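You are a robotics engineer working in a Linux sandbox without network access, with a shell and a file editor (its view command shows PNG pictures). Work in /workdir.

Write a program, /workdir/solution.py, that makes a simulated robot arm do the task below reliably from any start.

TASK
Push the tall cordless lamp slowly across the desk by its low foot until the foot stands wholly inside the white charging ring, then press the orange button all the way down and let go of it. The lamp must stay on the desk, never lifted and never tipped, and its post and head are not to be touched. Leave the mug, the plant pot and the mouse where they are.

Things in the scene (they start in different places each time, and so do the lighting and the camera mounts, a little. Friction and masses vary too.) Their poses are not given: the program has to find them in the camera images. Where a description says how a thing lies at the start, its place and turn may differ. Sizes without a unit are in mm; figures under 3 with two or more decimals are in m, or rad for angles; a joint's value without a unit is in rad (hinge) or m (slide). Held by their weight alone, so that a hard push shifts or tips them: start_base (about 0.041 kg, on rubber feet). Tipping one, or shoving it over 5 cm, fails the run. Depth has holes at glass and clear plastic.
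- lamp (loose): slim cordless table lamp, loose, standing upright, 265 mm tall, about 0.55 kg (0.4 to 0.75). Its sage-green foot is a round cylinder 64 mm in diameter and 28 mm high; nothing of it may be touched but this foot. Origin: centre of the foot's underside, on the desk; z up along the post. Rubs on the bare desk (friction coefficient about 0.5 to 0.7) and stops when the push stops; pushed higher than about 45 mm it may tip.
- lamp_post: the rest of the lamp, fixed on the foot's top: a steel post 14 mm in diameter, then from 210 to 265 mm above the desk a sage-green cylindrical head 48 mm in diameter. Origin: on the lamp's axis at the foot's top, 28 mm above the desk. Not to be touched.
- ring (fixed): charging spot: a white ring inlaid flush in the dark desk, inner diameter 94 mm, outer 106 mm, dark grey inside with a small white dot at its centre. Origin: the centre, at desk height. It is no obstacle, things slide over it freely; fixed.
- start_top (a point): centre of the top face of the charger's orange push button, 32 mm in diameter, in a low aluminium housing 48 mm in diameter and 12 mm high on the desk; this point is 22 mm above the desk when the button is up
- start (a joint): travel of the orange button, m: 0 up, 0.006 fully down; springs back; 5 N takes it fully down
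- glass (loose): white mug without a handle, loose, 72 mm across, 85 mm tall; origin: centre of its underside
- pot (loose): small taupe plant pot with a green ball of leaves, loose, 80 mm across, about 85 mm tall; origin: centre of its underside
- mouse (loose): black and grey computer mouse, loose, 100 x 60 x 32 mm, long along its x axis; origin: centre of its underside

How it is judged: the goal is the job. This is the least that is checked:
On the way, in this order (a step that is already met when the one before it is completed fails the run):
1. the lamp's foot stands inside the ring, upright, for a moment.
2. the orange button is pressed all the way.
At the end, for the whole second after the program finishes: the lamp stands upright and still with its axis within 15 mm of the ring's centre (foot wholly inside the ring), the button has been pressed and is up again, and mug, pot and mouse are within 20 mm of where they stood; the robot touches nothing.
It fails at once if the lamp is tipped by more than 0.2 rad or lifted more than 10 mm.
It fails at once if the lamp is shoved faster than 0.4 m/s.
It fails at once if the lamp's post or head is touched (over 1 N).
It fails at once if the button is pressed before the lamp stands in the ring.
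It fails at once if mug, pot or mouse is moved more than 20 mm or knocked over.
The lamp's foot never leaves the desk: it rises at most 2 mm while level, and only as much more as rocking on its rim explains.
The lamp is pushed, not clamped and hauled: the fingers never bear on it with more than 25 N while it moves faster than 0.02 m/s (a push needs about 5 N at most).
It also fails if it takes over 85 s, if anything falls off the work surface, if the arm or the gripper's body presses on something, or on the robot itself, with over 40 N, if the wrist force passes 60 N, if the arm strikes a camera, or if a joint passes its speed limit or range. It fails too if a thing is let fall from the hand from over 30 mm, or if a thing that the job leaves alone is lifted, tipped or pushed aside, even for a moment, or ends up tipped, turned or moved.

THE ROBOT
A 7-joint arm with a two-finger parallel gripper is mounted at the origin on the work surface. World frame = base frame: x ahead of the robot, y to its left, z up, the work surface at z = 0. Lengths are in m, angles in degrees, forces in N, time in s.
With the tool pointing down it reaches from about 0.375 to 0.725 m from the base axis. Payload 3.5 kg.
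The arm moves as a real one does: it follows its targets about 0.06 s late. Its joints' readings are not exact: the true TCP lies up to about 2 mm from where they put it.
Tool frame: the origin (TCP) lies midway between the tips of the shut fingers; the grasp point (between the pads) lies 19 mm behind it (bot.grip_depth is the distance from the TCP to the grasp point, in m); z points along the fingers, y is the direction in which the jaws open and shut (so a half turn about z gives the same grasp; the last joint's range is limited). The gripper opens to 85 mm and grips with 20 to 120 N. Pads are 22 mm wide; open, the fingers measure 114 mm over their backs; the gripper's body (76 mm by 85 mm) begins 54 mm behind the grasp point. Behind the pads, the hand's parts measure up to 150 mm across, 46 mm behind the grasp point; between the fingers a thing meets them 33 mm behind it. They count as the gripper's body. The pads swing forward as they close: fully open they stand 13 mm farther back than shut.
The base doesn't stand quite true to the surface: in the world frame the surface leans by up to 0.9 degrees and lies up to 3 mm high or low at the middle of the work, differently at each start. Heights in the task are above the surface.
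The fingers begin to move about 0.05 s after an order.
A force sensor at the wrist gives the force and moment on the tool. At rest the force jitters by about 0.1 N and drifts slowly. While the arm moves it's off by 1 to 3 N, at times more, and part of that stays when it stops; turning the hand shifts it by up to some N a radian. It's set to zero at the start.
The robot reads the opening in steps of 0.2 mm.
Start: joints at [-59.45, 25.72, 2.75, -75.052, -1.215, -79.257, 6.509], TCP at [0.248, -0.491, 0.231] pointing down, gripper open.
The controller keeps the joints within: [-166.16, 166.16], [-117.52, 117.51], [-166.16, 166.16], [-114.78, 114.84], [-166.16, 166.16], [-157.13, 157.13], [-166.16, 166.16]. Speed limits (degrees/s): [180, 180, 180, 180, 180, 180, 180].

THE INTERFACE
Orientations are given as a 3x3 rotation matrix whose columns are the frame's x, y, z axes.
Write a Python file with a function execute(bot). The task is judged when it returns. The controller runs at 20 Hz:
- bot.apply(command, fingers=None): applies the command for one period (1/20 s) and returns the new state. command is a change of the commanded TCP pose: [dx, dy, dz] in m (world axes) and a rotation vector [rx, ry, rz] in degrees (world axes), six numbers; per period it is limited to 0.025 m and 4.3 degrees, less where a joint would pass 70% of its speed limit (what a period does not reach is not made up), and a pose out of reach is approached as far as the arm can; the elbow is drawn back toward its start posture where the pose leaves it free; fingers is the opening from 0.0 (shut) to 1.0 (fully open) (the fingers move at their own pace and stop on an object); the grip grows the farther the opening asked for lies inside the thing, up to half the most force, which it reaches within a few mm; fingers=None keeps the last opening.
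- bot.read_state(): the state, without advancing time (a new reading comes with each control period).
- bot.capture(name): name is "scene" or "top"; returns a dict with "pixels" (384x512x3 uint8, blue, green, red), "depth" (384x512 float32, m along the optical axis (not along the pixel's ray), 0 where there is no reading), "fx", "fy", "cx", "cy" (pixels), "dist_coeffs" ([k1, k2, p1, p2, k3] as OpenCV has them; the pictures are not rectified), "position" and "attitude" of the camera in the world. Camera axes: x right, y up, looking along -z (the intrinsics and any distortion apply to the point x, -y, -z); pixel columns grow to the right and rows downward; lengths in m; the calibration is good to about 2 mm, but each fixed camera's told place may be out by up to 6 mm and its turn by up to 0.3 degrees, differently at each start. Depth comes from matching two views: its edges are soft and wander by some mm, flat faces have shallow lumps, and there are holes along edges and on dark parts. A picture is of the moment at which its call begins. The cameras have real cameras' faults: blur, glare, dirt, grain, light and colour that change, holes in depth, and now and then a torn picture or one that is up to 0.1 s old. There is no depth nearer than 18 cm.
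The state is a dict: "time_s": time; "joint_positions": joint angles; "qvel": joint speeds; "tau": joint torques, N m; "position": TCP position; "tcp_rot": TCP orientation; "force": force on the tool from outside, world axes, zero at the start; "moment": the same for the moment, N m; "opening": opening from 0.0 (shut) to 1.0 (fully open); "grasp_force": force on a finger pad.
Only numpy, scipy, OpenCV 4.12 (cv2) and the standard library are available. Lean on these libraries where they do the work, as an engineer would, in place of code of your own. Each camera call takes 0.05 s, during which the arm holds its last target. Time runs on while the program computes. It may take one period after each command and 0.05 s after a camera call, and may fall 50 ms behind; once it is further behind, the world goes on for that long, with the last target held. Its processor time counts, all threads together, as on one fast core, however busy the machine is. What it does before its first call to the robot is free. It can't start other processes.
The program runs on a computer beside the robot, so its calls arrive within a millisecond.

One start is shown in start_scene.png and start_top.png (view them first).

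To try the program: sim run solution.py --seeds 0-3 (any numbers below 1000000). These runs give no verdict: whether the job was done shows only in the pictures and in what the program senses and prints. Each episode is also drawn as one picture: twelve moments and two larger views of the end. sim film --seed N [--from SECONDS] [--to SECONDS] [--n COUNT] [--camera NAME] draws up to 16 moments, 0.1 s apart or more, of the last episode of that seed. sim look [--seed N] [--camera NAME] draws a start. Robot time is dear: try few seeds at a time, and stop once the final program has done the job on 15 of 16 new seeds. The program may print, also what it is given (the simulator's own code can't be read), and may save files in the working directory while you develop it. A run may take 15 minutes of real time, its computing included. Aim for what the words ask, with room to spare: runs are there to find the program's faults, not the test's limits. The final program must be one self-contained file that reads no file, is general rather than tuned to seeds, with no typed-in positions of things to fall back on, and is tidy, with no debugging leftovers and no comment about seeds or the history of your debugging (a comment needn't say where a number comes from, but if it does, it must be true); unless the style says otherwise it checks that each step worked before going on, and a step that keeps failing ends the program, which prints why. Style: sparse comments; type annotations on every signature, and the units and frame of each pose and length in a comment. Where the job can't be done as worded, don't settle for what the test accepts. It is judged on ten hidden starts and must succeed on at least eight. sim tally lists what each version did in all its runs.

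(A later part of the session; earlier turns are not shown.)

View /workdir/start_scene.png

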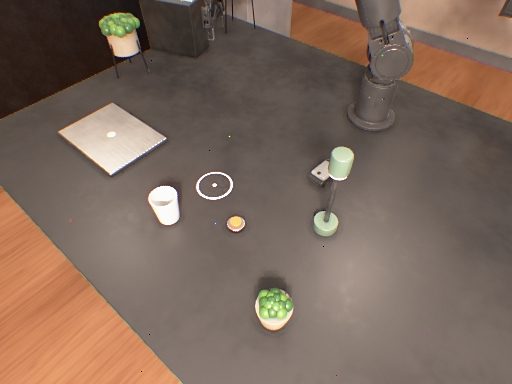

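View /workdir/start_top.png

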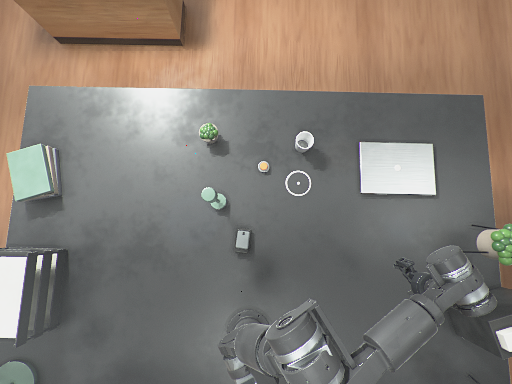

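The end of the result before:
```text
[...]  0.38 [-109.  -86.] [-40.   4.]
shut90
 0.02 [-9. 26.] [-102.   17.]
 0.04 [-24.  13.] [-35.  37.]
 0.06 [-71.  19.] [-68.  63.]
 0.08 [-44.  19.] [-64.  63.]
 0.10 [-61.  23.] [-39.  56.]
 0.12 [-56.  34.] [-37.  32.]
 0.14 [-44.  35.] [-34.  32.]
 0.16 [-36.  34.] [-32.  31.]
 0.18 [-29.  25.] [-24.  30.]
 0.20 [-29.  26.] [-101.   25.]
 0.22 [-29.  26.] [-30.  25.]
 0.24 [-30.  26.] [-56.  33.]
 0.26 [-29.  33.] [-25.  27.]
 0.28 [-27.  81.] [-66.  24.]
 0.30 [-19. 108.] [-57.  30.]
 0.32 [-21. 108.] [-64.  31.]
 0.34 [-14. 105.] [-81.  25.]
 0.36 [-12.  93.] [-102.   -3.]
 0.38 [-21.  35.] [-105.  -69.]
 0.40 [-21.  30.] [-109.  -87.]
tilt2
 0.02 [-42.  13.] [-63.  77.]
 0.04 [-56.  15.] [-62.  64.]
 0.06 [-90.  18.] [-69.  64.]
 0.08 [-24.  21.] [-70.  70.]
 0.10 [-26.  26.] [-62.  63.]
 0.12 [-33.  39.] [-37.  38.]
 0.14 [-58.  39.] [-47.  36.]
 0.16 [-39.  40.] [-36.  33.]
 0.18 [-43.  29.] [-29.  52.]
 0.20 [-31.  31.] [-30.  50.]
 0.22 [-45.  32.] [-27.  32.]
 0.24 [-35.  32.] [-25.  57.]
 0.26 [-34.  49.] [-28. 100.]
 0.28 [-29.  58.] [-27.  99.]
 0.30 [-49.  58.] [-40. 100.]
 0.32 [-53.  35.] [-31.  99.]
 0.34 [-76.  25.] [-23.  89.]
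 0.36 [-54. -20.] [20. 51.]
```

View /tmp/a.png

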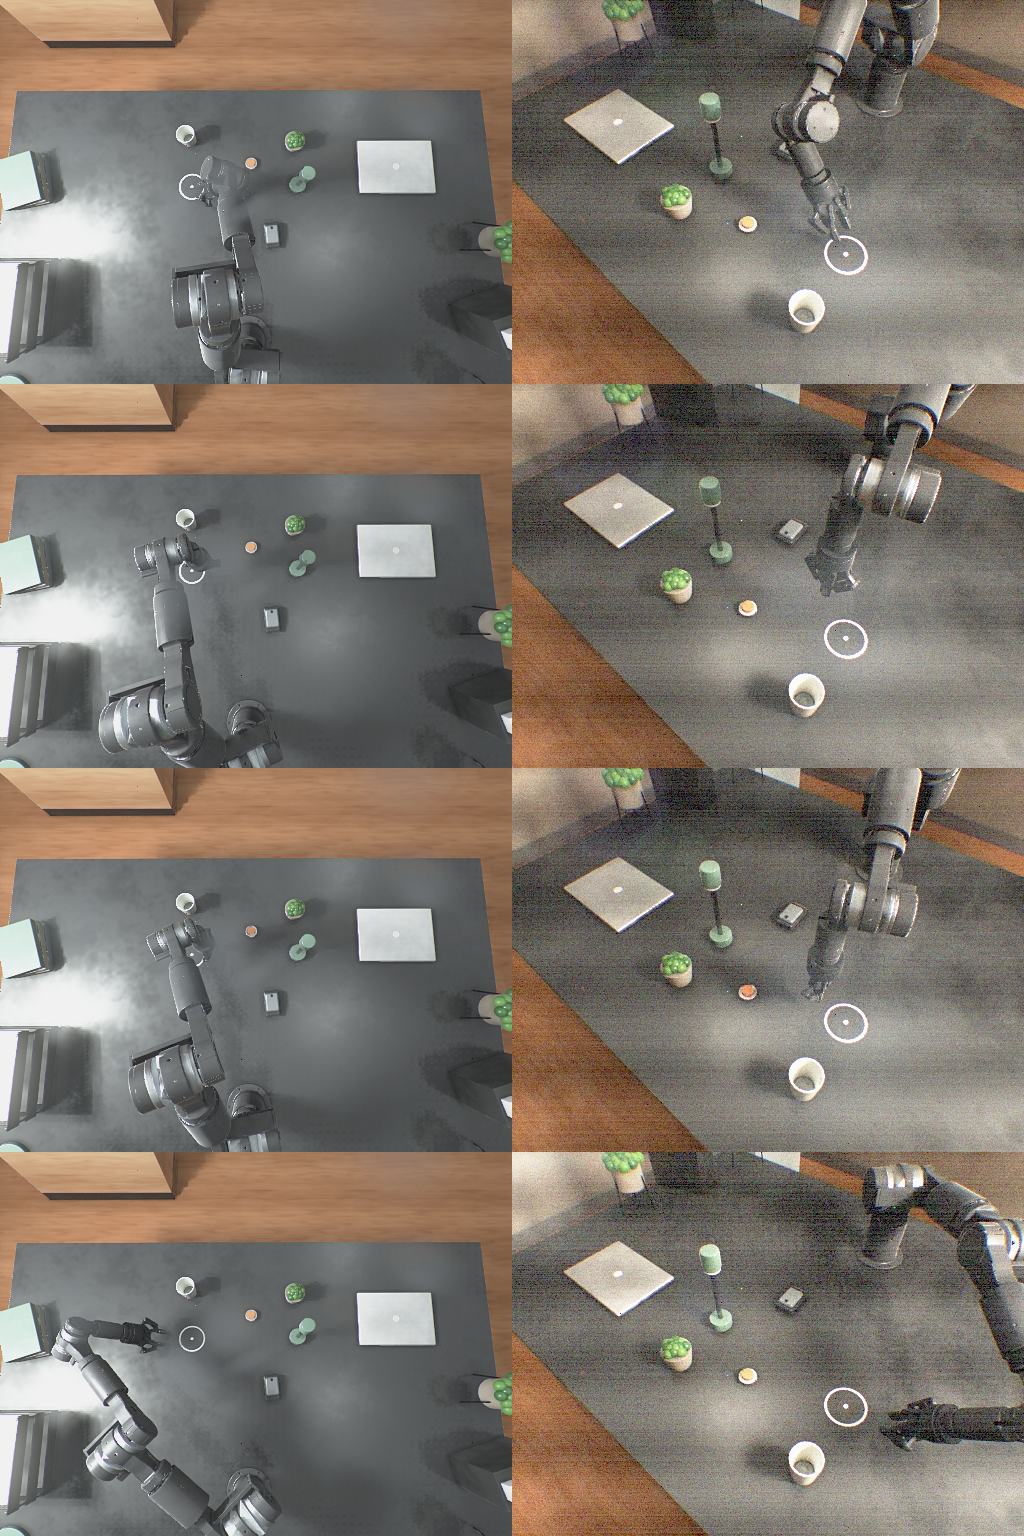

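```bash
cd /workdir; cat > solution.py <<'E'
"""Push the lamp into the charging ring by its foot, then press the button.

The hand leans away from the post and seats the round foot between two half-open
fingertips. The last stretch is steered by what the cameras see of lamp and ring.

Lengths are in m, angles in rad, forces in N. "Desk frame": world x and y, with z the
height above the desk. A pose is [x, y, z, yaw, lean_x, lean_y]: the TCP in the desk
frame, the heading of the tool's x axis, and the rotation vector (world axes) that
leans the tool from straight down.
"""
from typing import Any, Callable, Optional, Sequence

import cv2
import numpy as np
from scipy.spatial import cKDTree
from scipy.spatial.transform import Rotation

Array = np.ndarray

# Things: radii and heights above the desk, m.
FOOT_R, FOOT_H = 0.032, 0.028
POST_R = 0.007
HEAD_R, HEAD_LOW, HEAD_TOP = 0.024, 0.210, 0.265
RING_INNER_R, RING_OUTER_R = 0.047, 0.053
BUTTON_R, BUTTON_H, BUTTON_TRAVEL = 0.016, 0.022, 0.006

# Robot: link lengths and the usable shoulder-to-wrist distance, m.
SHOULDER = np.array([0.0, 0.0, 0.248])  # world frame
UPPER_ARM, FOREARM, WRIST_TO_TCP = 0.416, 0.370, 0.321
WRIST_REACH = (0.44, 0.77)
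PAD_HALF_WIDTH, FULL_OPENING = 0.011, 0.085
PERIOD = 0.05  # s

# Pushing: m along the desk, or above it.
CRADLE_WIDTH = 0.038
LEANS = np.radians([25.0, 20.0])
TIP_CLEARANCE = 0.009
RUN_UP = 0.030
LAST_STRETCH = 0.045
HOVER = 0.13
AIM_TOLERANCE, ACCEPT_TOLERANCE = 0.002, 0.009
MIN_GAP, GOOD_GAP = 0.006, 0.040

# Speeds: m/s, and rad/s for turning.
TRAVEL_SPEED, NEAR_SPEED, PUSH_SPEED, SEAT_SPEED, TOUCH_SPEED = 0.22, 0.10, 0.035, 0.02, 0.006
TURN_SPEED = 0.9

# Forces, N.
TOUCH_FORCE, PRESS_FORCE, PUSH_LIMIT, WRIST_LIMIT = 3.0, 9.0, 14.0, 35.0

# Search map over the arm's reach: desk frame, m; rows run along x.
CELL = 0.002
MAP_ORIGIN = np.array([0.0, -0.84])
MAP_SHAPE = (420, 840)
MAP_RANGE = (0.28, 0.80)


class Failure(Exception):
    """A step that cannot be completed."""


def unit(v: Array) -> Array:
    return v / np.linalg.norm(v, axis=-1, keepdims=True)


def desk_z(desk: Array, xy: Array) -> Array:
    """World z (m) at world xy (m) of the plane desk = [dz/dx, dz/dy, z at the origin]."""
    return xy @ desk[:2] + desk[2]


# ---------------------------------------------------------------- seeing


def in_reach(xy: Array) -> Array:
    """Which points (desk frame, m) lie in the searched part of the desk."""
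    radius = np.hypot(xy[..., 0], xy[..., 1])
    return (radius > MAP_RANGE[0]) & (radius < MAP_RANGE[1]) & (xy[..., 0] > 0.1)


MAP_XY = MAP_ORIGIN + CELL * np.moveaxis(np.indices(MAP_SHAPE), 0, -1)
MAP_MASK = in_reach(MAP_XY)


def band_mean(image: Array, inner: float, outer: float) -> Array:
    """Mean of a map over the annulus between two radii (m) around each cell."""
    n = int(outer / CELL) + 1
    radius = CELL * np.hypot(*np.mgrid[-n:n + 1, -n:n + 1])
    kernel = ((radius >= inner) & (radius <= outer)).astype(np.float32)
    return cv2.filter2D(image.astype(np.float32), -1, kernel / kernel.sum())


def peak(score: Array, least: float) -> Optional[Array]:
    """Centre (desk frame xy, m) of the highest peak of a map, if it reaches least."""
    score = score * MAP_MASK
    best = np.unravel_index(score.argmax(), MAP_SHAPE)
    if score[best] < least:
        return None
    window = tuple(slice(max(i - 5, 0), i + 6) for i in best)
    weight = np.maximum(score[window] - 0.7 * score[best], 0)
    return np.tensordot(weight, MAP_XY[window], 2) / weight.sum()


class Camera:
    """A fixed camera that measures against the desk plane as it sees it."""

    def __init__(self, bot: Any, name: str) -> None:
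        self.bot, self.name = bot, name
        shot = self.expose(5)
        self.matrix = np.array([[shot["fx"], 0, shot["cx"]], [0, shot["fy"], shot["cy"]], [0, 0, 1]])
        self.distortion = np.asarray(shot["dist_coeffs"], float)
        self.origin = np.asarray(shot["position"])  # world frame, m
        self.axes = np.asarray(shot["attitude"]) * [1, -1, -1]  # OpenCV axes in the world
        rows, cols = np.indices(self.depth.shape, dtype=np.float32)
        flat = cv2.undistortPoints(np.dstack([cols, rows]).reshape(-1, 1, 2), self.matrix, self.distortion)
        self.rays = np.dstack([flat.reshape(*rows.shape, 2), np.ones_like(rows)]) @ self.axes.T
        self.desk = self.fit_desk()
        self.normal = unit(np.r_[-self.desk[:2], 1.0])
        self.shift = np.zeros(2)  # m, brings this camera's xy onto the shared desk frame

    def expose(self, count: int) -> dict:
        """Keep the median of several pictures; depth is NaN where most have none."""
        shots = [self.bot.capture(self.name) for _ in range(count)]
        self.pixels = np.sort([s["pixels"] for s in shots], axis=0)[count // 2].astype(np.float32)
        depth = np.sort([s["depth"] for s in shots], axis=0)[count // 2]
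        self.depth = np.where(depth > 0, depth, np.nan)
        return shots[0]

    def fit_desk(self) -> Array:
        points = (self.origin + self.rays * self.depth[..., None]).reshape(-1, 3)
        points = points[in_reach(points) & (np.abs(points[:, 2]) < 0.03)][::3]
        if len(points) < 500:
            raise Failure(f"the {self.name} camera does not see the desk")
        design = np.c_[points[:, :2], np.ones(len(points))]
        keep = np.ones(len(points), bool)
        for _ in range(8):
            desk = np.linalg.lstsq(design[keep], points[keep, 2], rcond=None)[0]
            error = np.abs(design @ desk - points[:, 2])
            keep = error < 3.5 * np.median(error)
        return desk

    def cloud(self) -> Array:
        """Each pixel's point in this camera's desk frame, m."""
        points = self.origin + self.rays * self.depth[..., None]
        height = (points[..., 2] - desk_z(self.desk, points[..., :2])) * self.normal[2]
        return np.dstack([points[..., :2] - height[..., None] * self.normal[:2], height])

    def rectify(self, image: Array, height: float) -> Array:
        """The image laid onto the search map at a height (m) above the desk."""
        corner = np.r_[MAP_ORIGIN, desk_z(self.desk, MAP_ORIGIN)] + height * self.normal
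        to_ray = self.axes.T @ np.c_[
            CELL * np.array([0, 1, self.desk[1]]), CELL * np.array([1, 0, self.desk[0]]), corner - self.origin]
        maps = cv2.initUndistortRectifyMap(
            self.matrix, self.distortion, np.linalg.inv(to_ray), np.eye(3), MAP_SHAPE[::-1], cv2.CV_32FC1)
        return cv2.remap(image.astype(np.float32), *maps, cv2.INTER_LINEAR)

    def level(self, cloud: Array, height: float, slack: float) -> Array:
        """Map of where a surface is seen within slack (m) of a height (m)."""
        return self.rectify(np.abs(cloud[..., 2] - height) < slack, height)

    def find_ring(self) -> Optional[Array]:
        """The ring's centre, xy in this camera's desk frame, m."""
        grey = self.rectify(self.pixels.mean(axis=2), 0.0)
        n = int(RING_OUTER_R / CELL) + 6
        radius = CELL * np.hypot(*np.mgrid[-n:n + 1, -n:n + 1])
        template = ((radius > RING_INNER_R) & (radius < RING_OUTER_R)).astype(np.float32)
        match = cv2.matchTemplate(grey, cv2.GaussianBlur(template, (0, 0), 1.0), cv2.TM_CCOEFF_NORMED)
        flat = band_mean(self.level(self.cloud(), 0.0, 0.007), 0.0, RING_OUTER_R)
        return peak(np.pad(match, n) * (flat > 0.6), 0.5)

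    def find_button(self) -> Optional[Array]:
        """The button's centre, xy in this camera's desk frame, m."""
        cloud = self.cloud()
        orange = self.rectify(self.pixels[..., 2] - self.pixels[..., 0], BUTTON_H)
        contrast = band_mean(orange, 0.0, BUTTON_R) - band_mean(orange, 0.018, 0.030)
        raised = band_mean(self.level(cloud, BUTTON_H - 0.003, 0.009), 0.0, BUTTON_R)
        alone = band_mean(self.level(cloud, 0.0, 0.008), 0.036, 0.048)
        return peak(contrast * (raised > 0.35) * (alone > 0.5), 15.0)

    def find_lamp(self) -> Optional[Array]:
        """The lamp's axis, xy in this camera's desk frame, m: a whole head top over a foot."""
        cloud = self.cloud()
        top = self.level(cloud, HEAD_TOP, 0.008)
        head = band_mean(top, 0.0, HEAD_R) - band_mean(top, HEAD_R + 0.008, HEAD_R + 0.020)
        foot = band_mean(self.level(cloud, FOOT_H, 0.007), 0.0, FOOT_R)
        return peak(head * (foot > 0.1), 0.65)

    def solids(self) -> Array:
        """Points (shared desk frame, m) on whatever stands on the desk, smeared edges left out."""
        cloud = self.cloud()
        step = cv2.morphologyEx(np.nan_to_num(self.depth), cv2.MORPH_GRADIENT, np.ones((3, 3), np.uint8))
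        solid = ((cloud[..., 2] > 0.010) & (step < 0.03)).astype(np.uint8)
        solid = cv2.morphologyEx(solid, cv2.MORPH_OPEN, np.ones((2, 2), np.uint8), borderValue=0)
        points = cloud[(solid > 0) & (cloud[..., 2] > 0.008)]
        return points + np.r_[self.shift, 0.0]


class Scene:
    """Ring, button, lamp (xy) and obstacle points (xyz), all in the shared desk frame, m."""

    def __init__(self, bot: Any) -> None:
        cameras = [Camera(bot, name) for name in ("top", "scene")]
        # The cameras' told heights are less sure than the base's, so only their slopes are used.
        slope = np.mean([c.desk[:2] for c in cameras], axis=0)
        rings = {c: ring for c in cameras if (ring := c.find_ring()) is not None}
        if not rings:
            raise Failure("the ring was not found")
        self.cameras = list(rings)
        self.ring = self.agree(list(rings.values()), 0.035, "ring")
        for camera, ring in rings.items():
            camera.shift = self.ring - ring
        self.button = self.locate(Camera.find_button, "button")
        self.lamp = self.locate(Camera.find_lamp, "lamp")
        self.desk = np.r_[slope, -slope @ (self.ring + self.lamp) / 2]
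        self.offset = np.zeros(2)  # m, from the cameras' xy to the robot's

        points = np.vstack([c.solids() for c in cameras])
        points = points[(points[:, 2] < 0.30) & (np.linalg.norm(points[:, :2], axis=1) > 0.2)]
        points = points[np.linalg.norm(points[:, :2] - self.lamp, axis=1) > FOOT_R + 0.018]
        centres, radii = arm_spheres(pose_of(bot.read_state(), self.desk)[None])
        on_arm = (np.linalg.norm(points[:, None] - centres[0], axis=2) < radii + 0.06).any(axis=1)
        self.obstacles = cKDTree(np.unique(np.round(points[~on_arm] / 0.004), axis=0) * 0.004)

    @staticmethod
    def agree(found: Sequence[Array], spread: float, what: str) -> Array:
        """Mean of the sightings (xy, m), which must lie within spread (m) of each other."""
        if not found:
            raise Failure(f"the {what} was not found")
        if np.linalg.norm(found[0] - found[-1]) > spread:
            raise Failure(f"the cameras disagree about the {what}")
        return np.mean(found, axis=0)

    def locate(self, find: Callable[[Camera], Optional[Array]], what: str) -> Array:
        found = [xy + c.shift for c in self.cameras if (xy := find(c)) is not None]
        return self.agree(found, 0.015, what)

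    def look_at_lamp(self) -> Array:
        """Measure the lamp anew; returns the way from it to the ring's centre (xy, m)."""
        for tries_left in (2, 1, 0):
            for camera in self.cameras:
                camera.expose(3)
            try:
                self.lamp = self.locate(Camera.find_lamp, "lamp")
                break
            except Failure:
                if not tries_left:
                    raise
        return self.ring - self.lamp


def survey(bot: Any) -> Scene:
    for _ in range(2):
        try:
            return Scene(bot)
        except Failure as why:
            print(f"Looking again: {why}")
    return Scene(bot)


# ---------------------------------------------------------------- planning


def orientation(pose: Array) -> Array:
    """Tool rotation matrix (world axes) of a pose, or of each of several."""
    yaw = Rotation.from_rotvec(pose[..., 3:4] * [0, 0, 1])
    lean = Rotation.from_rotvec(pose[..., [4, 5, 5]] * [1, 1, 0])
    return (lean * yaw).as_matrix() * [1, -1, -1]


def pose_of(state: dict, desk: Array) -> Array:
    """The pose that the robot reports while its tool is near straight down."""
    (x, y, z), axes = state["position"], state["tcp_rot"]
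    yaw = np.arctan2(axes[1, 0], axes[0, 0])
    return np.array([x, y, z - desk_z(desk, np.array([x, y])), yaw, axes[1, 2], -axes[0, 2]])


def jaw_yaw(heading: float, xy: Array) -> float:
    """The heading (rad), or a half turn from it, that keeps the last joint mid-range at xy (m)."""
    azimuth = np.arctan2(xy[1], xy[0])
    return azimuth + (heading - azimuth + np.pi / 2) % np.pi - np.pi / 2


def at_height(pose: Array, z: float) -> Array:
    """The same pose z (m) above the desk."""
    return np.r_[pose[:2], z, pose[3:]]


def wrist_points(poses: Array) -> Array:
    """Wrist centres, desk frame, m."""
    return poses[:, :3] - WRIST_TO_TCP * orientation(poses)[:, :, 2]


def arm_spheres(poses: Array) -> tuple[Array, Array]:
    """Centres (desk frame, m) for each pose and radii (m) of spheres covering hand and forearm."""
    # Rows: along the jaws, behind the TCP, radius.
    hand = np.array(
        [(side * y, back, r) for side in (-1, 1) for y, back, r in
         ((0.024, 0.010, 0.013), (0.030, 0.030, 0.015), (0.042, 0.048, 0.018), (0.052, 0.072, 0.023))]
        + [(0.0, back, 0.044) for back in np.arange(0.10, 0.29, 0.03)])
    axes = orientation(poses)
    on_hand = (poses[:, None, :3] + hand[:, :1] * axes[:, None, :, 1] - hand[:, 1:2] * axes[:, None, :, 2])

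    wrist = wrist_points(poses)
    span = np.linalg.norm(SHOULDER - wrist, axis=1, keepdims=True)
    inward = (SHOULDER - wrist) / span
    upward = unit([0, 0, 1] - inward * inward[:, 2:])
    cosine = np.clip((span**2 + FOREARM**2 - UPPER_ARM**2) / (2 * span * FOREARM), -1, 1)
    to_elbow = cosine * inward + np.sqrt(1 - cosine**2) * upward
    left = unit(np.cross(axes[:, :, 2], to_elbow))
    # Rows: toward the elbow, to the left along the wrist's axle, radius.
    arm = np.array([(0.0, y, 0.054) for y in (0.0, 0.05, 0.10)]
                   + [(x, 0.057, 0.052) for x in np.arange(0.06, FOREARM, 0.05)])
    on_arm = wrist[:, None] + arm[:, :1] * to_elbow[:, None] + arm[:, 1:2] * left[:, None]
    return np.concatenate([on_hand, on_arm], axis=1), np.r_[hand[:, 2], arm[:, 2]]


def gap(scene: Scene, poses: Array, pushed: Optional[Array] = None) -> float:
    """Least clearance (m) over the poses; negative if one collides or is out of reach.

    pushed holds the lamp's xy (desk frame, m) at each pose while it is being pushed.
    """
    span = np.linalg.norm(wrist_points(poses) - SHOULDER, axis=1)
    if span.min() < WRIST_REACH[0] or span.max() > WRIST_REACH[1]:
        return -1.0
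    centres, radii = arm_spheres(poses)
    gaps = [scene.obstacles.query(centres - np.r_[scene.offset, 0.0], distance_upper_bound=0.12)[0] - radii]
    parts = [(POST_R, FOOT_H, HEAD_LOW), (HEAD_R, HEAD_LOW, HEAD_TOP)]
    if pushed is None:
        axis = scene.lamp + scene.offset
        parts.append((FOOT_R, 0.0, FOOT_H))
    else:
        axis = pushed[:, None]
        foot = np.c_[pushed - scene.offset, np.full(len(pushed), FOOT_H / 2)]
        gaps.append(scene.obstacles.query(foot)[0] - FOOT_R)
    aside, z = np.linalg.norm(centres[..., :2] - axis, axis=2), centres[..., 2]
    for radius, low, high in parts:
        gaps.append(np.hypot(np.maximum(aside - radius, 0), z - np.clip(z, low, high)) - radii)
    return min(g.min() for g in gaps)


def sweep(waypoints: Sequence[Array]) -> Array:
    return np.vstack([np.linspace(a, b, 20) for a, b in zip(waypoints, waypoints[1:])])


def clearest(options: Sequence[tuple[float, Any]], enough: float, what: str) -> Any:
    """Of (clearance in m, plan) pairs in order of preference, the first that is clear enough."""
    best = min(max(g for g, _ in options) - 0.003, enough)
    if best < MIN_GAP:
        raise Failure(f"no clear, reachable way to {what}")
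    return next(plan for g, plan in options if g >= best)


def plan_travel(scene: Scene, start: Array, goal: Array) -> list[Array]:
    """Waypoints between two poses: straight, or by an arc about the base."""
    routes = [[start, goal]]
    azimuths = np.linspace(np.arctan2(start[1], start[0]), np.arctan2(goal[1], goal[0]), 3)
    yaws = np.linspace(start[3], goal[3], 3)
    for z in (0.20, HEAD_TOP + 0.08):
        for radius in (0.50, 0.42):
            arc = [np.array([radius * np.cos(a), radius * np.sin(a), z, yaw, 0, 0])
                   for a, yaw in zip(azimuths, yaws)]
            routes += [[start, arc[1], goal], [start, *arc[1:], goal], [start, *arc, goal]]
    return clearest([(gap(scene, sweep(r)), r) for r in routes], GOOD_GAP, "travel")


def cradle_poses(track: Array, lean: float) -> Array:
    """Poses that keep the foot seated between the fingertips along a track (xy, desk frame, m)."""
    ahead = unit(np.gradient(track, axis=0))
    heading = np.unwrap(np.arctan2(ahead[:, 1], ahead[:, 0]))
    middle = len(track) // 2
    yaw = heading + jaw_yaw(heading[middle], track[middle]) - heading[middle]
    behind = np.sqrt(FOOT_R**2 - (CRADLE_WIDTH / 2)**2) + PAD_HALF_WIDTH * np.cos(lean)
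    z = np.full(len(track), TIP_CLEARANCE + PAD_HALF_WIDTH * np.sin(lean))
    return np.c_[track - behind * ahead, z, yaw, lean * ahead[:, 1], -lean * ahead[:, 0]]


def push_direction(pose: Array) -> Array:
    """Unit xy vector (desk frame) along which a leaning hand pushes."""
    return unit(np.array([-pose[5], pose[4]]))


def shifted(pose: Array, xy: Array) -> Array:
    """The pose moved by xy (desk frame, m)."""
    return pose + np.r_[xy, 0, 0, 0, 0]


def plan_push(scene: Scene) -> tuple[Array, Array]:
    """The lamp's track (xy, desk frame, m) to the ring, bowed if need be, and the hand's poses."""
    way = scene.ring - scene.lamp
    u = np.linspace(0, 1, 60)[:, None]
    options = []
    for lean in LEANS:
        for bow in (0.0, 0.04, -0.04, 0.08, -0.08, 0.14, -0.14):
            track = scene.lamp + scene.offset + u * way + 4 * bow * u * (1 - u) * [-way[1], way[0]]
            poses = cradle_poses(track, lean)
            start = shifted(poses[0], -RUN_UP * push_direction(poses[0]))
            entry = gap(scene, sweep([at_height(start, HOVER), start]))
            options.append((min(entry, gap(scene, poses, track)), (track, poses)))
    return clearest(options, 0.016, "push the lamp")


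def plan_press(scene: Scene, yaw_now: float) -> Array:
    """The pose above the button whose jaws keep clearest of the things around it."""
    xy = scene.button + scene.offset
    yaws = sorted((jaw_yaw(h, xy) for h in np.radians(range(0, 180, 15))), key=lambda y: abs(y - yaw_now))
    poses = [np.r_[xy, HOVER, yaw, 0, 0] for yaw in yaws]
    # The descent is checked down to where only the button itself lies ahead of the fingertips.
    options = [(gap(scene, sweep([p, at_height(p, BUTTON_H + 0.03)])), p) for p in poses]
    return clearest(options, GOOD_GAP, "reach the button")


# ---------------------------------------------------------------- moving


class Arm:
    """Sends poses to the robot and watches the wrist force."""

    def __init__(self, bot: Any, desk: Array) -> None:
        self.bot, self.desk = bot, desk.copy()
        self.state = bot.read_state()
        self.pose = pose_of(self.state, desk)
        self.sent = self.state["position"], self.state["tcp_rot"]  # world frame, m
        self.fingers = 1.0
        self.zero = np.zeros(3)

    @property
    def force(self) -> Array:
        """Force since the last tare, world axes, N."""
        return self.state["force"] - self.zero

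    @property
    def height(self) -> float:
        """Measured TCP height above the desk, m."""
        return float(self.state["position"][2] - desk_z(self.desk, self.state["position"][:2]))

    def step(self, pose: Array) -> None:
        position = np.r_[pose[:2], pose[2] + desk_z(self.desk, pose[:2])]
        axes = orientation(pose)
        turn = Rotation.from_matrix(axes @ self.sent[1].T).as_rotvec(degrees=True)
        self.state = self.bot.apply(np.r_[position - self.sent[0], turn], self.fingers)
        self.pose, self.sent = pose, (position, axes)
        if np.linalg.norm(self.state["force"]) > WRIST_LIMIT:
            raise Failure("the hand ran into something")

    def hold(self, periods: int) -> Array:
        """Stay put; returns the mean force read in the later half, world axes, N."""
        forces = []
        for _ in range(periods):
            self.step(self.pose)
            forces.append(self.state["force"])
        return np.mean(forces[periods // 2:], axis=0)

    def tare(self) -> None:
        self.zero = self.hold(6)

    def follow(self, poses: Sequence[Array], speed: float, until: Optional[Callable[[], bool]] = None) -> bool:
        """Move through the poses at speed (m/s), easing in and out; True if stopped by until."""
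        path = np.vstack([self.pose, poses])
        legs = np.diff(path, axis=0)
        times = np.r_[0, np.cumsum(np.maximum(
            np.linalg.norm(legs[:, :3], axis=1) / speed, np.linalg.norm(legs[:, 3:], axis=1) / TURN_SPEED))]
        pace = np.convolve(np.ones(int(times[-1] / PERIOD) + 1), np.ones(7))
        for t in np.cumsum(pace) / pace.sum() * times[-1]:
            self.step(np.array([np.interp(t, times, column) for column in path.T]))
            if until is not None and until():
                return True
        return False

    def travel(self, scene: Scene, goal: Array) -> None:
        """Go to a pose through free space and take up any error left in the command."""
        for waypoint in plan_travel(scene, self.pose, goal)[1:]:
            self.follow([waypoint], TRAVEL_SPEED)
        self.hold(4)
        self.sent = self.state["position"], self.state["tcp_rot"]
        if np.linalg.norm(self.state["position"][:2] - goal[:2]) > 0.02 or abs(self.height - goal[2]) > 0.02:
            raise Failure("the arm did not arrive where it was sent")
        self.hold(3)
        if abs(self.state["opening"] - self.fingers) > 0.05:
            raise Failure("the fingers did not reach their opening")

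    def lower(self, z: float) -> None:
        """Descend through free space to z (m) above the desk."""
        self.tare()
        if self.follow([at_height(self.pose, z)], NEAR_SPEED, lambda: self.force[2] > 2 * TOUCH_FORCE):
            self.follow([at_height(self.pose, HOVER)], NEAR_SPEED)
            raise Failure("the hand met something on its way down")

    def touch_desk(self) -> None:
        """Correct the desk's height by feeling for it with the leaning fingertips."""
        expected = PAD_HALF_WIDTH * np.sin(np.linalg.norm(self.pose[4:]))
        self.lower(expected + 0.012)
        self.tare()
        if not self.follow([at_height(self.pose, expected - 0.012)], TOUCH_SPEED,
                           lambda: self.force[2] > TOUCH_FORCE):
            raise Failure("the desk was not felt where it should be")
        error = self.height - expected
        self.desk[2] += error
        self.pose = at_height(self.pose, self.pose[2] - error)

    def push(self, poses: Sequence[Array], speed: float) -> bool:
        """Push through the poses at speed (m/s); False if more resists than a sliding lamp."""
        blocked = self.follow(poses, speed, lambda: np.linalg.norm(self.force) > PUSH_LIMIT)
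        if not blocked:
            self.hold(4)
        return not blocked


# ---------------------------------------------------------------- the job


def drive_lamp(arm: Arm, scene: Scene, track: Array, poses: Array) -> str:
    """Push the lamp along its track (xy, desk frame, m); returns what went wrong, if anything."""
    gone = np.r_[0, np.cumsum(np.linalg.norm(np.diff(track, axis=0), axis=1))]
    last = int(np.searchsorted(gone, gone[-1] - LAST_STRETCH))
    seated = min(int(np.searchsorted(gone, 0.035)), last)
    done = 0
    for stop in sorted({seated, (seated + last) // 2, last} - {0}):
        if not arm.push(poses[done:stop + 1], PUSH_SPEED if done else SEAT_SPEED):
            return "the push was blocked"
        scene.look_at_lamp()
        if np.linalg.norm(track[stop] - scene.lamp - scene.offset) > 0.02:
            return "the foot is not seated between the fingers"
        scene.offset = track[stop] - scene.lamp
        done = stop
    if not done and not arm.push(poses[:1], SEAT_SPEED):
        return "the push was blocked"

    for _ in range(3):
        way = scene.ring - scene.lamp
        ahead = push_direction(arm.pose)
        if way @ ahead < AIM_TOLERANCE:
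            break
        aside = np.array([-ahead[1], ahead[0]])
        # The cradle only holds the foot while the push stays near its own direction.
        drift = np.clip(way @ aside, -0.4 * way @ ahead, 0.4 * way @ ahead)
        if not arm.push([shifted(arm.pose, (way @ ahead) * ahead + drift * aside)], SEAT_SPEED):
            return "the push was blocked"
        scene.look_at_lamp()
    return ""


def push_lamp(arm: Arm, scene: Scene) -> None:
    for _ in range(3):
        track, poses = plan_push(scene)
        start = shifted(poses[0], -RUN_UP * push_direction(poses[0]))
        arm.fingers = CRADLE_WIDTH / FULL_OPENING
        arm.travel(scene, at_height(start, HOVER))
        arm.touch_desk()
        arm.follow([start], SEAT_SPEED)
        arm.tare()
        trouble = drive_lamp(arm, scene, track, poses)

        back = -push_direction(arm.pose)
        arm.follow([shifted(arm.pose, RUN_UP * back)], 2 * SEAT_SPEED)
        arm.follow([at_height(shifted(arm.pose, RUN_UP * back), HOVER)], NEAR_SPEED)
        arm.hold(3)
        miss = np.linalg.norm(scene.look_at_lamp())
        print(f"The lamp stands {1000 * miss:.1f} mm from the ring's centre. {trouble}")
        if miss < ACCEPT_TOLERANCE:
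            return
    raise Failure("three pushes did not bring the lamp into the ring")


def stroke_button(arm: Arm) -> bool:
    """Press down and come back up; True if the spring was felt both ways, and the stop."""
    arm.lower(BUTTON_H + 0.008)
    arm.tare()
    readings = []  # TCP height above the desk in m, upward force in N

    def at_stop() -> bool:
        readings.append((arm.height, arm.force[2]))
        return arm.force[2] > PRESS_FORCE

    stopped = arm.follow([at_height(arm.pose, BUTTON_H - BUTTON_TRAVEL - 0.008)], TOUCH_SPEED, at_stop)
    held = arm.hold(8)[2] - arm.zero[2]
    bottom = arm.height
    travel = max((z - bottom for z, force in readings if force > 1.0), default=0.0)
    arm.follow([at_height(arm.pose, bottom + BUTTON_TRAVEL / 2)], 2 * TOUCH_SPEED)
    spring = arm.hold(6)[2] - arm.zero[2]
    arm.follow([at_height(arm.pose, BUTTON_H + 0.008)], 2 * TOUCH_SPEED)
    arm.follow([at_height(arm.pose, HOVER)], NEAR_SPEED)
    print(f"Button: {1000 * travel:.1f} mm of travel felt, {held:.1f} N at the stop "
          f"{1000 * bottom:.1f} mm above the desk, {spring:.1f} N halfway back up.")
    return stopped and travel > BUTTON_TRAVEL / 2 and spring > 0.8


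def press_button(arm: Arm, scene: Scene) -> None:
    arm.fingers = 0.0
    arm.travel(scene, plan_press(scene, arm.pose[3]))
    if not any(stroke_button(arm) for _ in range(2)):
        raise Failure("the button was not felt to go down and spring back")


def execute(bot: Any) -> None:
    try:
        scene = survey(bot)
        arm = Arm(bot, scene.desk)
        push_lamp(arm, scene)
        press_button(arm, scene)
        arm.hold(3)
        miss = np.linalg.norm(scene.look_at_lamp())
        if miss > RING_INNER_R - FOOT_R:
            raise Failure("the lamp is no longer inside the ring")
        print(f"Done: button pressed, lamp {1000 * miss:.1f} mm from the ring's centre.")
    except Failure as why:
        print(f"Stopped: {why}.")
E
cat > off.py <<'E'
import pickle,numpy as np,time,sys,glob
import solution as S
class B:
    def __init__(s,d):s.d=d;s.i=0
    def capture(s,n):s.i+=1;return s.d[n][s.i%len(s.d[n])]
    def read_state(s):return s.d['state']
pk=S.peak;sc=[]
def peak(a,l): sc.append(round(float((a*S.MAP_MASK).max()),2));return pk(a,l)
S.peak=peak
cl=S.clearest
def c(o,e,w):
    r=cl(o,e,w);print('  ',w,[int(g*1e3) for g,_ in o],[i for i,(g,p) in enumerate(o) if p is r]);return r
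S.clearest=c
np.set_printoptions(precision=1,suppress=True)
if __name__=='__main__':
  for f in sorted(glob.glob('data/g*.pkl')):
    d=pickle.load(open(f,'rb'));sc.clear();t=time.time()
    try:
        s=S.Scene(B(d));print(f,'ring',s.ring*1e3,'lamp',s.lamp*1e3,'btn',s.button*1e3,sc,round(time.time()-t,2),s.obstacles.n)
        a,b=s.cameras
        print('   shift',a.shift*1e3,'dlamp',(a.find_lamp()+a.shift-b.find_lamp()-b.shift)*1e3,'dbtn',(a.find_button()+a.shift-b.find_button()-b.shift)*1e3)
        t=time.time();tr,po=S.plan_push(s);st=S.at_height(S.shifted(po[0],-S.RUN_UP*S.push_direction(po[0])),S.HOVER)
        S.plan_travel(s,S.pose_of(d['state'],s.desk),st)
        s.lamp=s.ring;e=S.at_height(S.shifted(po[-1],-2*S.RUN_UP*S.push_direction(po[-1])),S.HOVER)
        S.plan_travel(s,e,S.plan_press(s,e[3]));print('  ',round(time.time()-t,2))
    except S.Failure as e: print(f,e,sc)
E
python3 off.py
```

```text
data/g00.pkl ring [510.  182.1] lamp [ 457.1 -188.1] btn [646.5 -13.1] [0.93, 0.92, 113.6, 71.16, 0.75, 0.87] 0.64 18875
   shift [-0.5  1.7] dlamp [-10.9  -5.6] dbtn [-3.8 -0.9]
   push the lamp [22, 12, 26, -1000, 26, -1000, 26, 19, 12, 19, -1000, 19, -1000, 19] [0]
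   travel [39, 39, 6, 6, 39, 0, 0, 39, 29, 29, 39, 17, 17] [0]
   reach the button [28, 28, 28, 27, 27, 27, 27, 26, 26, 26, 27, 27] [0]
   travel [69, 69, 69, 37, 69, 69, 67, 69, 69, 60, 69, 69, 68] [0]
   0.08
data/g01.pkl ring [562.5 215.4] lamp [ 485.3 -248.7] btn [702.4   4.9] [0.91, 0.92, 112.69, 67.76, 0.71, 0.73] 0.57 18074
   shift [-4.1  1.9] dlamp [-10.   -5.7] dbtn [-3.8 -1.2]
   push the lamp [26, 26, 26, 12, 26, -1000, 26, 19, 19, 19, 12, 19, -1000, 19] [0]
   travel [39, 39, -6, -6, 39, 4, 4, 39, 15, 15, 39, 12, 12] [0]
   reach the button [26, 26, 26, 27, 27, 27, 27, 27, 27, 27, 27, 27] [0]
   travel [69, 69, 69, 62, 69, 69, 69, 69, 69, 66, 69, 69, 69] [0]
   0.08
data/g02.pkl ring [ 550.1 -139.9] lamp [492.3 242.6] btn [641.8 -16.6] [0.91, 0.93, 75.37, 89.48, 0.78, 0.92] 0.56 17786
   shift [ 2.8 -4.5] dlamp [-9.5 -3.9] dbtn [-4.1 -3.4]
   push the lamp [26, 26, 19, 24, 8, 6, -1000, 19, 19, 19, 19, 7, 6, -10] [0]
   travel [-1000, -44, -17, -17, -35, 4, 4, -39, 15, 15, -34, 12, 12] [8]
   reach the button [26, 26, 26, 26, 26, 26, 26, 26, 26, 26, 26, 27] [0]
   travel [65, 48, 57, 49, 52, 57, 57, 60, 63, 63, 60, 63, 63] [0]
   0.09
data/g03.pkl ring [580.7 231.4] lamp [ 586. -191.] btn [674.6  -9.4] [0.92, 0.92, 108.09, 76.63, 0.73, 0.9] 0.57 17373
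   shift [-6. -1.] dlamp [-9.3 -3. ] dbtn [-3.7  1.1]
   push the lamp [26, 26, 17, -1000, 3, -1000, -20, 19, 19, 17, 19, 2, -1000, -20] [0]
   travel [39, 39, 2, 2, 39, 8, 8, 39, 12, 12, 39, 12, 12] [0]
   reach the button [27, 27, 28, 27, 27, 27, 27, 27, 26, 26, 27, 27] [0]
   travel [69, 69, 69, 67, 69, 69, 69, 69, 69, 67, 69, 69, 69] [0]
   0.08
data/g04.pkl ring [ 580.7 -160.3] lamp [555.7 221.1] btn [702.  -19.8] [0.91, 0.94, 81.09, 89.91, 0.76, 0.9] 0.52 17566
   shift [ 1.  -1.4] dlamp [-7.1 -4.4] dbtn [-2.7 -2.8]
   push the lamp [26, 26, 26, 26, 26, 21, -1000, 19, 19, 19, 19, 19, 19, 19] [0]
   travel [-23, -44, 1, 1, -27, 8, 8, -39, 15, 15, -27, 13, 13] [8]
   reach the button [27, 27, 26, 26, 27, 26, 26, 26, 27, 27, 27, 27] [0]
   travel [69, 63, 69, 61, 68, 69, 69, 69, 69, 65, 69, 69, 69] [0]
   0.09
data/g05.pkl ring [599.3 203. ] lamp [ 551.9 -191.2] btn [684.4  16.3] [0.92, 0.94, 101.53, 77.27, 0.7, 0.9] 0.53 17739
   shift [2.8 1.3] dlamp [-7.1 -7.7] dbtn [-4.3 -1.6]
   push the lamp [26, 26, 26, 26, 17, 26, -4, 19, 19, 19, 19, 17, 19, -4] [0]
   travel [39, 39, 5, 5, 39, 15, 15, 39, 20, 20, 39, 19, 19] [0]
   reach the button [26, 26, 26, 26, 26, 26, 26, 26, 26, 25, 26, 26] [0]
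   travel [69, 69, 69, 69, 69, 69, 69, 69, 69, 69, 69, 69, 69] [0]
   0.09
data/g06.pkl ring [526.5 227.3] lamp [ 576.  -145.3] btn [662.  -60.3] [0.92, 0.93, 114.49, 99.11, 0.68, 0.9] 0.55 17974
   shift [-1.9  1.9] dlamp [-6.7 -4.1] dbtn [-2.3 -0. ]
   push the lamp [26, 26, 26, 26, 17, -1000, 3, 19, 19, 19, 19, 17, 19, 2] [0]
   travel [39, 39, -4, -4, 39, 3, 3, 39, 11, 11, 39, 8, 8] [0]
   reach the button [27, 27, 26, 26, 27, 27, 26, 26, 26, 26, 27, 27] [0]
   travel [69, 69, 69, 51, 69, 69, 67, 69, 69, 62, 69, 69, 67] [0]
   0.09
data/g07.pkl ring [ 591.8 -188.3] lamp [544.4 145.9] btn [712.4  56.6] [0.92, 0.9, 111.14, 66.32, 0.82, 0.81] 0.56 18533
   shift [1.2 1.1] dlamp [-8.8 -5.6] dbtn [-1.1 -0.3]
   push the lamp [26, 26, 26, 26, 26, 26, 26, 19, 19, 19, 19, 19, 19, 19] [0]
   travel [-23, -35, -14, -14, -23, 20, 20, -34, 23, 23, -23, 24, 24] [8]
   reach the button [26, 27, 26, 27, 26, 27, 27, 27, 27, 27, 27, 26] [0]
   travel [69, 69, 69, 67, 69, 69, 69, 69, 69, 68, 69, 69, 69] [0]
   0.11
```

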